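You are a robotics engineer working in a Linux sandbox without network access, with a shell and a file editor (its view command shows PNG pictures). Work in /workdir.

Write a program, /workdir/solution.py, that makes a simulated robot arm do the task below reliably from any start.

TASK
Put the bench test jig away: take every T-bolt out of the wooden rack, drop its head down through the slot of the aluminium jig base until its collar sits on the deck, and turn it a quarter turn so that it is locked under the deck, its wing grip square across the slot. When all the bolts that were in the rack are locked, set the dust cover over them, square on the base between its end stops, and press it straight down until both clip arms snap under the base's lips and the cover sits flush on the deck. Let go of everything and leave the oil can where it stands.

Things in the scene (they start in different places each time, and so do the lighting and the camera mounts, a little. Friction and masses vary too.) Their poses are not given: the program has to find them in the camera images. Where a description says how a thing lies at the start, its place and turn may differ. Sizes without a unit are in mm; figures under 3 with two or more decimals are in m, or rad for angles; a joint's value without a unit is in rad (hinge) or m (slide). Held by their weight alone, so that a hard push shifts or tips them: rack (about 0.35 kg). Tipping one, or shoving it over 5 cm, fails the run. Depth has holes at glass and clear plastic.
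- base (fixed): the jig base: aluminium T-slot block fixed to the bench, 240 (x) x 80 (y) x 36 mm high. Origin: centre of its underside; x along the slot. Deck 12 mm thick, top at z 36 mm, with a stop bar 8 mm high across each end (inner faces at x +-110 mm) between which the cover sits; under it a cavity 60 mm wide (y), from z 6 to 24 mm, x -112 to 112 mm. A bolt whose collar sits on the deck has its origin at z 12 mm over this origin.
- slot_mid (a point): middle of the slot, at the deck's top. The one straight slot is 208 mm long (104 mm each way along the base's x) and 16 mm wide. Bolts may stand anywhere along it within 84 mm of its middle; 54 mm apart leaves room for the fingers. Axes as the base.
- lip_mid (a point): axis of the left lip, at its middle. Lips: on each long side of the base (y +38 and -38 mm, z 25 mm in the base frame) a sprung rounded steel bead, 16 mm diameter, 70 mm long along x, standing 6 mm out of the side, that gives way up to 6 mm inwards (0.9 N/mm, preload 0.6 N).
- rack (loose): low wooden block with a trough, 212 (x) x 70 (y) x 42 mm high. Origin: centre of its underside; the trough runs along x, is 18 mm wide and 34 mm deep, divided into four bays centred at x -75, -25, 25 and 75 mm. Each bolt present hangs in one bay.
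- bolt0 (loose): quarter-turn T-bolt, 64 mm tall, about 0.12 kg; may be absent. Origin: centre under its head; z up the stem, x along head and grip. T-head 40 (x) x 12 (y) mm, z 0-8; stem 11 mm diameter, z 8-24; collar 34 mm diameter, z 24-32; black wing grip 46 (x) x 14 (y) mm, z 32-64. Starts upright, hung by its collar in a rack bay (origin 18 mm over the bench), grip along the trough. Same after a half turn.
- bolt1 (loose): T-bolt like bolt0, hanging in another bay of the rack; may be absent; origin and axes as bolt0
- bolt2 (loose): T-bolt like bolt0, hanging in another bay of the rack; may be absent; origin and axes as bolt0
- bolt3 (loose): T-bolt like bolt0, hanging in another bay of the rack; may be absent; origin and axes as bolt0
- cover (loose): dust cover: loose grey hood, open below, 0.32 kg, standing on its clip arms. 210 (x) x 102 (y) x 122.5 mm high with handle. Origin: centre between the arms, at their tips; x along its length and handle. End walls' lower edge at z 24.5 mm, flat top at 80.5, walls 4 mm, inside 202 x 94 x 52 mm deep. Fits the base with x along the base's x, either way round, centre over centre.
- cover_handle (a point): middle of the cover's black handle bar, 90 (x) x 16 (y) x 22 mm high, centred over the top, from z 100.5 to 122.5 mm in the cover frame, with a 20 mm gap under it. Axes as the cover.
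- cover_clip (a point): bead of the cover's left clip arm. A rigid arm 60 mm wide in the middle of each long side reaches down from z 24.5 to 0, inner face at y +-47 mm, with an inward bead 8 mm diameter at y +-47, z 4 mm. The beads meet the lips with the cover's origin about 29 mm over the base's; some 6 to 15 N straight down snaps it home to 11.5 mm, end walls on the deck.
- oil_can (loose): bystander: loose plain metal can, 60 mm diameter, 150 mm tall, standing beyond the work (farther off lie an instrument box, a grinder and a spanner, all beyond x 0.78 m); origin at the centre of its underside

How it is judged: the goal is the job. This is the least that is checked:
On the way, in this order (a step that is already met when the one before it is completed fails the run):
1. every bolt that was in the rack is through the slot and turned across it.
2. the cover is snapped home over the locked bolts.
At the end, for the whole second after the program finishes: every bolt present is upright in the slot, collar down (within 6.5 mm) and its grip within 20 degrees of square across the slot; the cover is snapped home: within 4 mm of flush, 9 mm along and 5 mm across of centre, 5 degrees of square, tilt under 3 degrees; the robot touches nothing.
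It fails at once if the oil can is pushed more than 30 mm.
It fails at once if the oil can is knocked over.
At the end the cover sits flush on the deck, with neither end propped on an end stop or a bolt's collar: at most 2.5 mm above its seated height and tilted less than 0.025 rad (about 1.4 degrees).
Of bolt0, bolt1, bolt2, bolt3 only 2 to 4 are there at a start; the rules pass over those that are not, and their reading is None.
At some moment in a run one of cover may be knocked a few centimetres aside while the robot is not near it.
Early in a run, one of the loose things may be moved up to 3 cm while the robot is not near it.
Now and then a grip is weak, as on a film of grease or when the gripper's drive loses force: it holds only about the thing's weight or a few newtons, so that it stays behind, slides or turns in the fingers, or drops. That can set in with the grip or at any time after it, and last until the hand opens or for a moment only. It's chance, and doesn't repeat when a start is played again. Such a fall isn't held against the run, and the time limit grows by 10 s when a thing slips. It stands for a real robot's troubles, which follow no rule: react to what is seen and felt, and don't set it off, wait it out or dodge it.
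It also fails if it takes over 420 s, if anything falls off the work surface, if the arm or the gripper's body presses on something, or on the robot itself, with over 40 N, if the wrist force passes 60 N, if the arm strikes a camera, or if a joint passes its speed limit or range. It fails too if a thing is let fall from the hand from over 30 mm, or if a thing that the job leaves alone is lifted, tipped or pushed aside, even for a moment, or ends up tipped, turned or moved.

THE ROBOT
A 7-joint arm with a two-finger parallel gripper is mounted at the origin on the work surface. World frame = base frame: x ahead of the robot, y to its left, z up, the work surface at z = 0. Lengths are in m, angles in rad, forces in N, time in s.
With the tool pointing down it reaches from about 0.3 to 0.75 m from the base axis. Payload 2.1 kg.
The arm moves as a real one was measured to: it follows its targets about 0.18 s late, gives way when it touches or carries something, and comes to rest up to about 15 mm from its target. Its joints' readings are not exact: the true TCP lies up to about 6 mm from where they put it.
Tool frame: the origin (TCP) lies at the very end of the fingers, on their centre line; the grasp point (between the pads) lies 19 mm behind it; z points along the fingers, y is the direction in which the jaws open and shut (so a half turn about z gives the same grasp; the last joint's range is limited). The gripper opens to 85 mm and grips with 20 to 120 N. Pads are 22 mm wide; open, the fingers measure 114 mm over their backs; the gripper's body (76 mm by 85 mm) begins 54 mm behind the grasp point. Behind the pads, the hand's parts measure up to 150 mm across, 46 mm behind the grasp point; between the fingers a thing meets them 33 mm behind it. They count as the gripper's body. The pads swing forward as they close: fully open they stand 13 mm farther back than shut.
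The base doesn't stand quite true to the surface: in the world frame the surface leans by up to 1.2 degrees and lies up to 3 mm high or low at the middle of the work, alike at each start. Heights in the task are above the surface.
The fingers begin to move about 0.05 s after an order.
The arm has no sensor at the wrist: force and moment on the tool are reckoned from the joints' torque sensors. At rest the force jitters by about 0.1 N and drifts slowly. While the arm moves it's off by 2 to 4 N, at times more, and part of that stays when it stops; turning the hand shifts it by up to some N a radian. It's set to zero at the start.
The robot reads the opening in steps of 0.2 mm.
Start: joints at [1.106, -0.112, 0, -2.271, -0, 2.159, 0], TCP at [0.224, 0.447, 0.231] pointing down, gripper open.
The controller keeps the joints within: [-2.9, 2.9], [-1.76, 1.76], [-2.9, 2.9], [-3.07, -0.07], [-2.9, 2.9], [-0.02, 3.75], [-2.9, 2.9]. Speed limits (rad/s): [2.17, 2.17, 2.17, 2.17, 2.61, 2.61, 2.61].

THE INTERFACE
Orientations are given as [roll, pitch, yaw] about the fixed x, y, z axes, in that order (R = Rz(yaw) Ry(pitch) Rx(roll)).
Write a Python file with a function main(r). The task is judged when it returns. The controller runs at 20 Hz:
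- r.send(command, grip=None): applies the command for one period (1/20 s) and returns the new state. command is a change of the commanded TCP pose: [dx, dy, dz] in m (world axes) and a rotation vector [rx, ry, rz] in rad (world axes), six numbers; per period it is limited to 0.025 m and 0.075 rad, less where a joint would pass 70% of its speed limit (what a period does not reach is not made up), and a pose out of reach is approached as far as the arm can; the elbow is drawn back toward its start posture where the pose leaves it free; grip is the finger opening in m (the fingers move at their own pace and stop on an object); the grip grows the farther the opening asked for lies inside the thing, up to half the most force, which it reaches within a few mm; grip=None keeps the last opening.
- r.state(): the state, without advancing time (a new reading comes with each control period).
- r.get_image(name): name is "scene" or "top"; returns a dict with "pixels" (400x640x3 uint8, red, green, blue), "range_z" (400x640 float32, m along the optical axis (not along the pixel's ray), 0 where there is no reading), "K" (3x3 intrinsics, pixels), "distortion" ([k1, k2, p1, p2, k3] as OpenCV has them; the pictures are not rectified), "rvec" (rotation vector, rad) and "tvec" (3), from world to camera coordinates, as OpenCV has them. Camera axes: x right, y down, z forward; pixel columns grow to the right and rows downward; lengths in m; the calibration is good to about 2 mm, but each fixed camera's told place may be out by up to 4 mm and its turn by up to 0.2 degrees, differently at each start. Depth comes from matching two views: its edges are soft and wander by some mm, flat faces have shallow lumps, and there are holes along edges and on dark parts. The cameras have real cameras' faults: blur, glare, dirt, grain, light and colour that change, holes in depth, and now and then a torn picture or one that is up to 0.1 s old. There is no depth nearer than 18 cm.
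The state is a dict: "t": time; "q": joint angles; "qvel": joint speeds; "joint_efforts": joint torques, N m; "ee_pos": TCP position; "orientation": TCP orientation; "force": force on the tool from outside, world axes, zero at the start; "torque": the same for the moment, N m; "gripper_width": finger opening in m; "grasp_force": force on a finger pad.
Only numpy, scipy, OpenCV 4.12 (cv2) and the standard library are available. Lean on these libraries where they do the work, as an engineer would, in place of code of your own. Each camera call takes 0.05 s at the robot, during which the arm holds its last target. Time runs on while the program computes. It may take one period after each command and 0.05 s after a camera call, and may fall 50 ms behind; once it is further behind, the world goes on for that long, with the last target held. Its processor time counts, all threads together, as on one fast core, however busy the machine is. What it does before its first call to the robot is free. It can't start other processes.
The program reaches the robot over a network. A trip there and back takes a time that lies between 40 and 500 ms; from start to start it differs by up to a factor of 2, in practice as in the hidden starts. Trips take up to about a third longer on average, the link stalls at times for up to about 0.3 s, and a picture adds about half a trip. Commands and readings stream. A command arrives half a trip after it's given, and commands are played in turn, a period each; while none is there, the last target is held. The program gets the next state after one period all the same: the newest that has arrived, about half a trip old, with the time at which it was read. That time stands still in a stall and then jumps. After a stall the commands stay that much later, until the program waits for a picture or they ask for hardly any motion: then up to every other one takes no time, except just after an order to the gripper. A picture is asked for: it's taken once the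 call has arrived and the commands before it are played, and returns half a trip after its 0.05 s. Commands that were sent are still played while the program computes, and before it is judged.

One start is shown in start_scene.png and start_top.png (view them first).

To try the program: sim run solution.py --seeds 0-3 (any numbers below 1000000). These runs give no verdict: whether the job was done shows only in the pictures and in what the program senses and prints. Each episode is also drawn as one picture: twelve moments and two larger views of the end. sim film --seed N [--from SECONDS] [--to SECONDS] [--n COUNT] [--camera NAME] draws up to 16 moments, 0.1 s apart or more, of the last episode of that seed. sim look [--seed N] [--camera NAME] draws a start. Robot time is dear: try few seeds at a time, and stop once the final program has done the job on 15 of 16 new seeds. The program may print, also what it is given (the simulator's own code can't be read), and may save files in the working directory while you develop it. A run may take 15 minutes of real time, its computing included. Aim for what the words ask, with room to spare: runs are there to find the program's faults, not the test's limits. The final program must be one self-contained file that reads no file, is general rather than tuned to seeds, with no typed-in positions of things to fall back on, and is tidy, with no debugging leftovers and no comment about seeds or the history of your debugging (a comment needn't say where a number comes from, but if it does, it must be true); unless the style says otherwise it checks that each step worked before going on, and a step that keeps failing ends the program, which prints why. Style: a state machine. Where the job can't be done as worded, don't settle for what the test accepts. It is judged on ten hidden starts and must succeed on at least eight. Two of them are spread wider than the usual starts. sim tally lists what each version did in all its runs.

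View /workdir/start_scene.png

View /workdir/start_top.png

```bash
cd /workdir; ls -la; sim --help; sim run --help; sim look --help; sim film --help; nproc; python3 -V; python3 -c "import matplotlib; print(matplotlib.__version__)"
```

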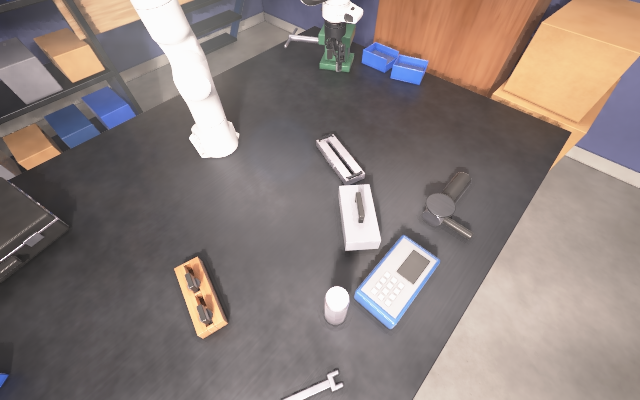

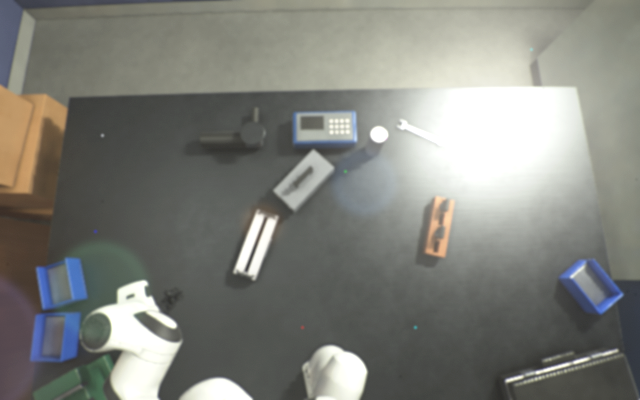

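```text
total 528
drwxr-xr-x  3 agent agent   4096 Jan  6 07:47 .
drwxr-xr-x 23 root  root    4096 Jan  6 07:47 ..
drwxr-xr-x  2 agent agent   4096 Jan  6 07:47 pics
-rw-r--r--  1 agent agent 257548 Jan  1  1970 start_scene.png
-rw-r--r--  1 agent agent 268332 Jan  1  1970 start_top.png
usage: sim [-h] {run,look,film,tally} ...

positional arguments:
  {run,look,film,tally}

options:
  -h, --help            show this help message and exit
usage: sim run [-h] [--seeds SEEDS] [--film] program

positional arguments:
  program

options:
  -h, --help     show this help message and exit
  --seeds SEEDS
  --film
usage: sim look [-h] [--seed SEED] [--camera CAMERA]

options:
  -h, --help       show this help message and exit
  --seed SEED
  --camera CAMERA
usage: sim film [-h] [--seed SEED] [--from START] [--to STOP] [--n N]
                [--camera CAMERA]

options:
  -h, --help       show this help message and exit
  --seed SEED
  --from START
  --to STOP
  --n N
  --camera CAMERA
4
Python 3.13.15
Traceback (most recent call last):
  File "<string>", line 1, in <module>
    import matplotlib; print(matplotlib.__version__)
    ^^^^^^^^^^^^^^^^^
ModuleNotFoundError: No module named 'matplotlib'
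```

```bash
cd /workdir; mkdir -p dev data; cat > dev/grab.py <<'E'
import numpy as np, pickle, time, os
def main(r):
    s=r.state(); print(s)
    out=[]
    for i in range(4):
        for n in ("scene","top"):
            im=r.get_image(n); out.append((n,im,r.state()))
            print(n,r.state()['t'],list(im.keys()))
    for n,im,_ in out[:2]:
        print(n,im['K'],im['distortion'],im['rvec'],im['tvec'])
    k=len(os.listdir('data'))
    pickle.dump(out,open('data/g_%d_%d.pkl'%(k,os.getpid()),'wb'))
E
time sim run dev/grab.py --seeds 0-1; ls data pics; sim tally
```

```text
seed 0: ran (4.81 s)
  peaks (forces smoothed over 0.04 s; joint_speed as a share of its limit): {'wrist_N': 0.05, 'joint_speed': 0.0}
  printed:
    {'t': 0.0, 'q': array([ 1.10599543e+00, -1.12428520e-01,  5.50961273e-06, -2.26986114e+00,
           -2.73224396e-07,  2.15914631e+00,  5.60750509e-06]), 'qvel': array([-8.14781695e-04, -3.70491215e-04, -8.40405612e-04, -9.29952552e-05,
            4.90303096e-04,  8.65961548e-04,  1.33779870e-05]), 'joint_efforts': array([ 7.78008311e-03, -2.55920188e+01, -6.17033404e-02,  2.24085648e+01,
            5.83677858e-01,  2.45871205e+00,  1.62412486e-01]), 'ee_pos': array([0.22433249, 0.44738021, 0.23215048]), 'orientation': array([ 3.14159182e+00, -1.71368438e-03,  1.10599545e+00]), 'force': array([0., 0., 0.]), 'torque': array([-0.00413416, -0.00267413, -0.00621843]), 'grasp_force': 0.0, 'gripper_width': 0.08533}
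    scene 0.2667 ['pixels', 'range_z', 'K', 'distortion', 'rvec', 'tvec']
    top 0.75 ['pixels', 'range_z', 'K', 'distortion', 'rvec', 'tvec']
    scene 1.175 ['pixels', 'range_z', 'K', 'distortion', 'rvec', 'tvec']
    top 1.6167 ['pixels', 'range_z', 'K', 'distortion', 'rvec', 'tvec']
    scene 2.0667 ['pixels', 'range_z', 'K', 'distortion', 'rvec', 'tvec']
    top 2.475 ['pixels', 'range_z', 'K', 'distortion', 'rvec', 'tvec']
    scene 2.9083 ['pixels', 'range_z', 'K', 'distortion', 'rvec', 'tvec']
    top 3.3917 ['pixels', 'range_z', 'K', 'distortion', 'rvec', 'tvec']
    scene [[280.59259259   0.         319.5       ]
     [  0.         280.59259259 199.5       ]
     [  0.           0.           1.        ]] [ 0.003  -0.0001  0.      0.      0.    ] [ 2.4141447   0.89355729 -0.29122071] [-0.43139772 -0.22648937  1.18174166]
    top [[334.28571429   0.         321.5       ]
     [  0.         334.28571429 205.5       ]
     [  0.           0.           1.        ]] [-0.0298  0.      0.      0.      0.    ] [ 2.08867723 -2.13346364  0.25222224] [0.02727938 0.56338657 1.1099667 ]
seed 1: ran (3.73 s)
  peaks (forces smoothed over 0.04 s; joint_speed as a share of its limit): {'wrist_N': 0.05, 'joint_speed': 0.0}
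  printed:
    {'t': 0.0, 'q': array([ 1.10599900e+00, -1.12425253e-01,  5.37772999e-07, -2.26986469e+00,
            7.33870719e-07,  2.15915574e+00, -1.43916266e-06]), 'qvel': array([-7.04150565e-04, -8.95277541e-05,  6.02992354e-04,  5.61493087e-04,
            5.85269604e-04,  2.91699610e-04,  2.30124537e-04]), 'joint_efforts': array([ 1.19295041e-02, -2.55611432e+01, -4.68602980e-02,  2.24453188e+01,
            6.11181481e-01,  2.47057046e+00,  1.61929057e-01]), 'ee_pos': array([0.22433325, 0.44738074, 0.23214806]), 'orientation': array([-3.14159211e+00, -1.71629834e-03,  1.10600056e+00]), 'force': array([0., 0., 0.]), 'torque': array([ 0.00613641, -0.01403982,  0.00415382]), 'grasp_force': 0.0, 'gripper_width': 0.08533}
    scene 0.2167 ['pixels', 'range_z', 'K', 'distortion', 'rvec', 'tvec']
    top 0.5083 ['pixels', 'range_z', 'K', 'distortion', 'rvec', 'tvec']
    scene 0.8 ['pixels', 'range_z', 'K', 'distortion', 'rvec', 'tvec']
    top 1.0917 ['pixels', 'range_z', 'K', 'distortion', 'rvec', 'tvec']
    scene 1.4083 ['pixels', 'range_z', 'K', 'distortion', 'rvec', 'tvec']
    top 1.7333 ['pixels', 'range_z', 'K', 'distortion', 'rvec', 'tvec']
    scene 2.025 ['pixels', 'range_z', 'K', 'distortion', 'rvec', 'tvec']
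    top 2.3333 ['pixels', 'range_z', 'K', 'distortion', 'rvec', 'tvec']
    scene [[280.59259259   0.         319.5       ]
     [  0.         280.59259259 199.5       ]
     [  0.           0.           1.        ]] [ 0.003  -0.0001  0.      0.      0.    ] [ 2.38250269  0.84555265 -0.29243551] [-0.44414464 -0.2018401   1.16643245]
    top [[334.28571429   0.         321.5       ]
     [  0.         334.28571429 205.5       ]
     [  0.           0.           1.        ]] [-0.0298  0.      0.      0.      0.    ] [ 2.06560991 -2.14570384  0.25524302] [0.04758703 0.55957693 1.13260008]
2 run
data:
g_0_868.pkl
g_1_867.pkl

pics:
version 1, dev/grab.py: 2 runs, on seeds 0-1; peak wrist force 0 N, highest fall 0 mm, largest shift of a thing to be left alone 0 mm
The program as it stands hasn't run.

real	0m8.021s
user	0m0.023s
sys	0m0.008s
```

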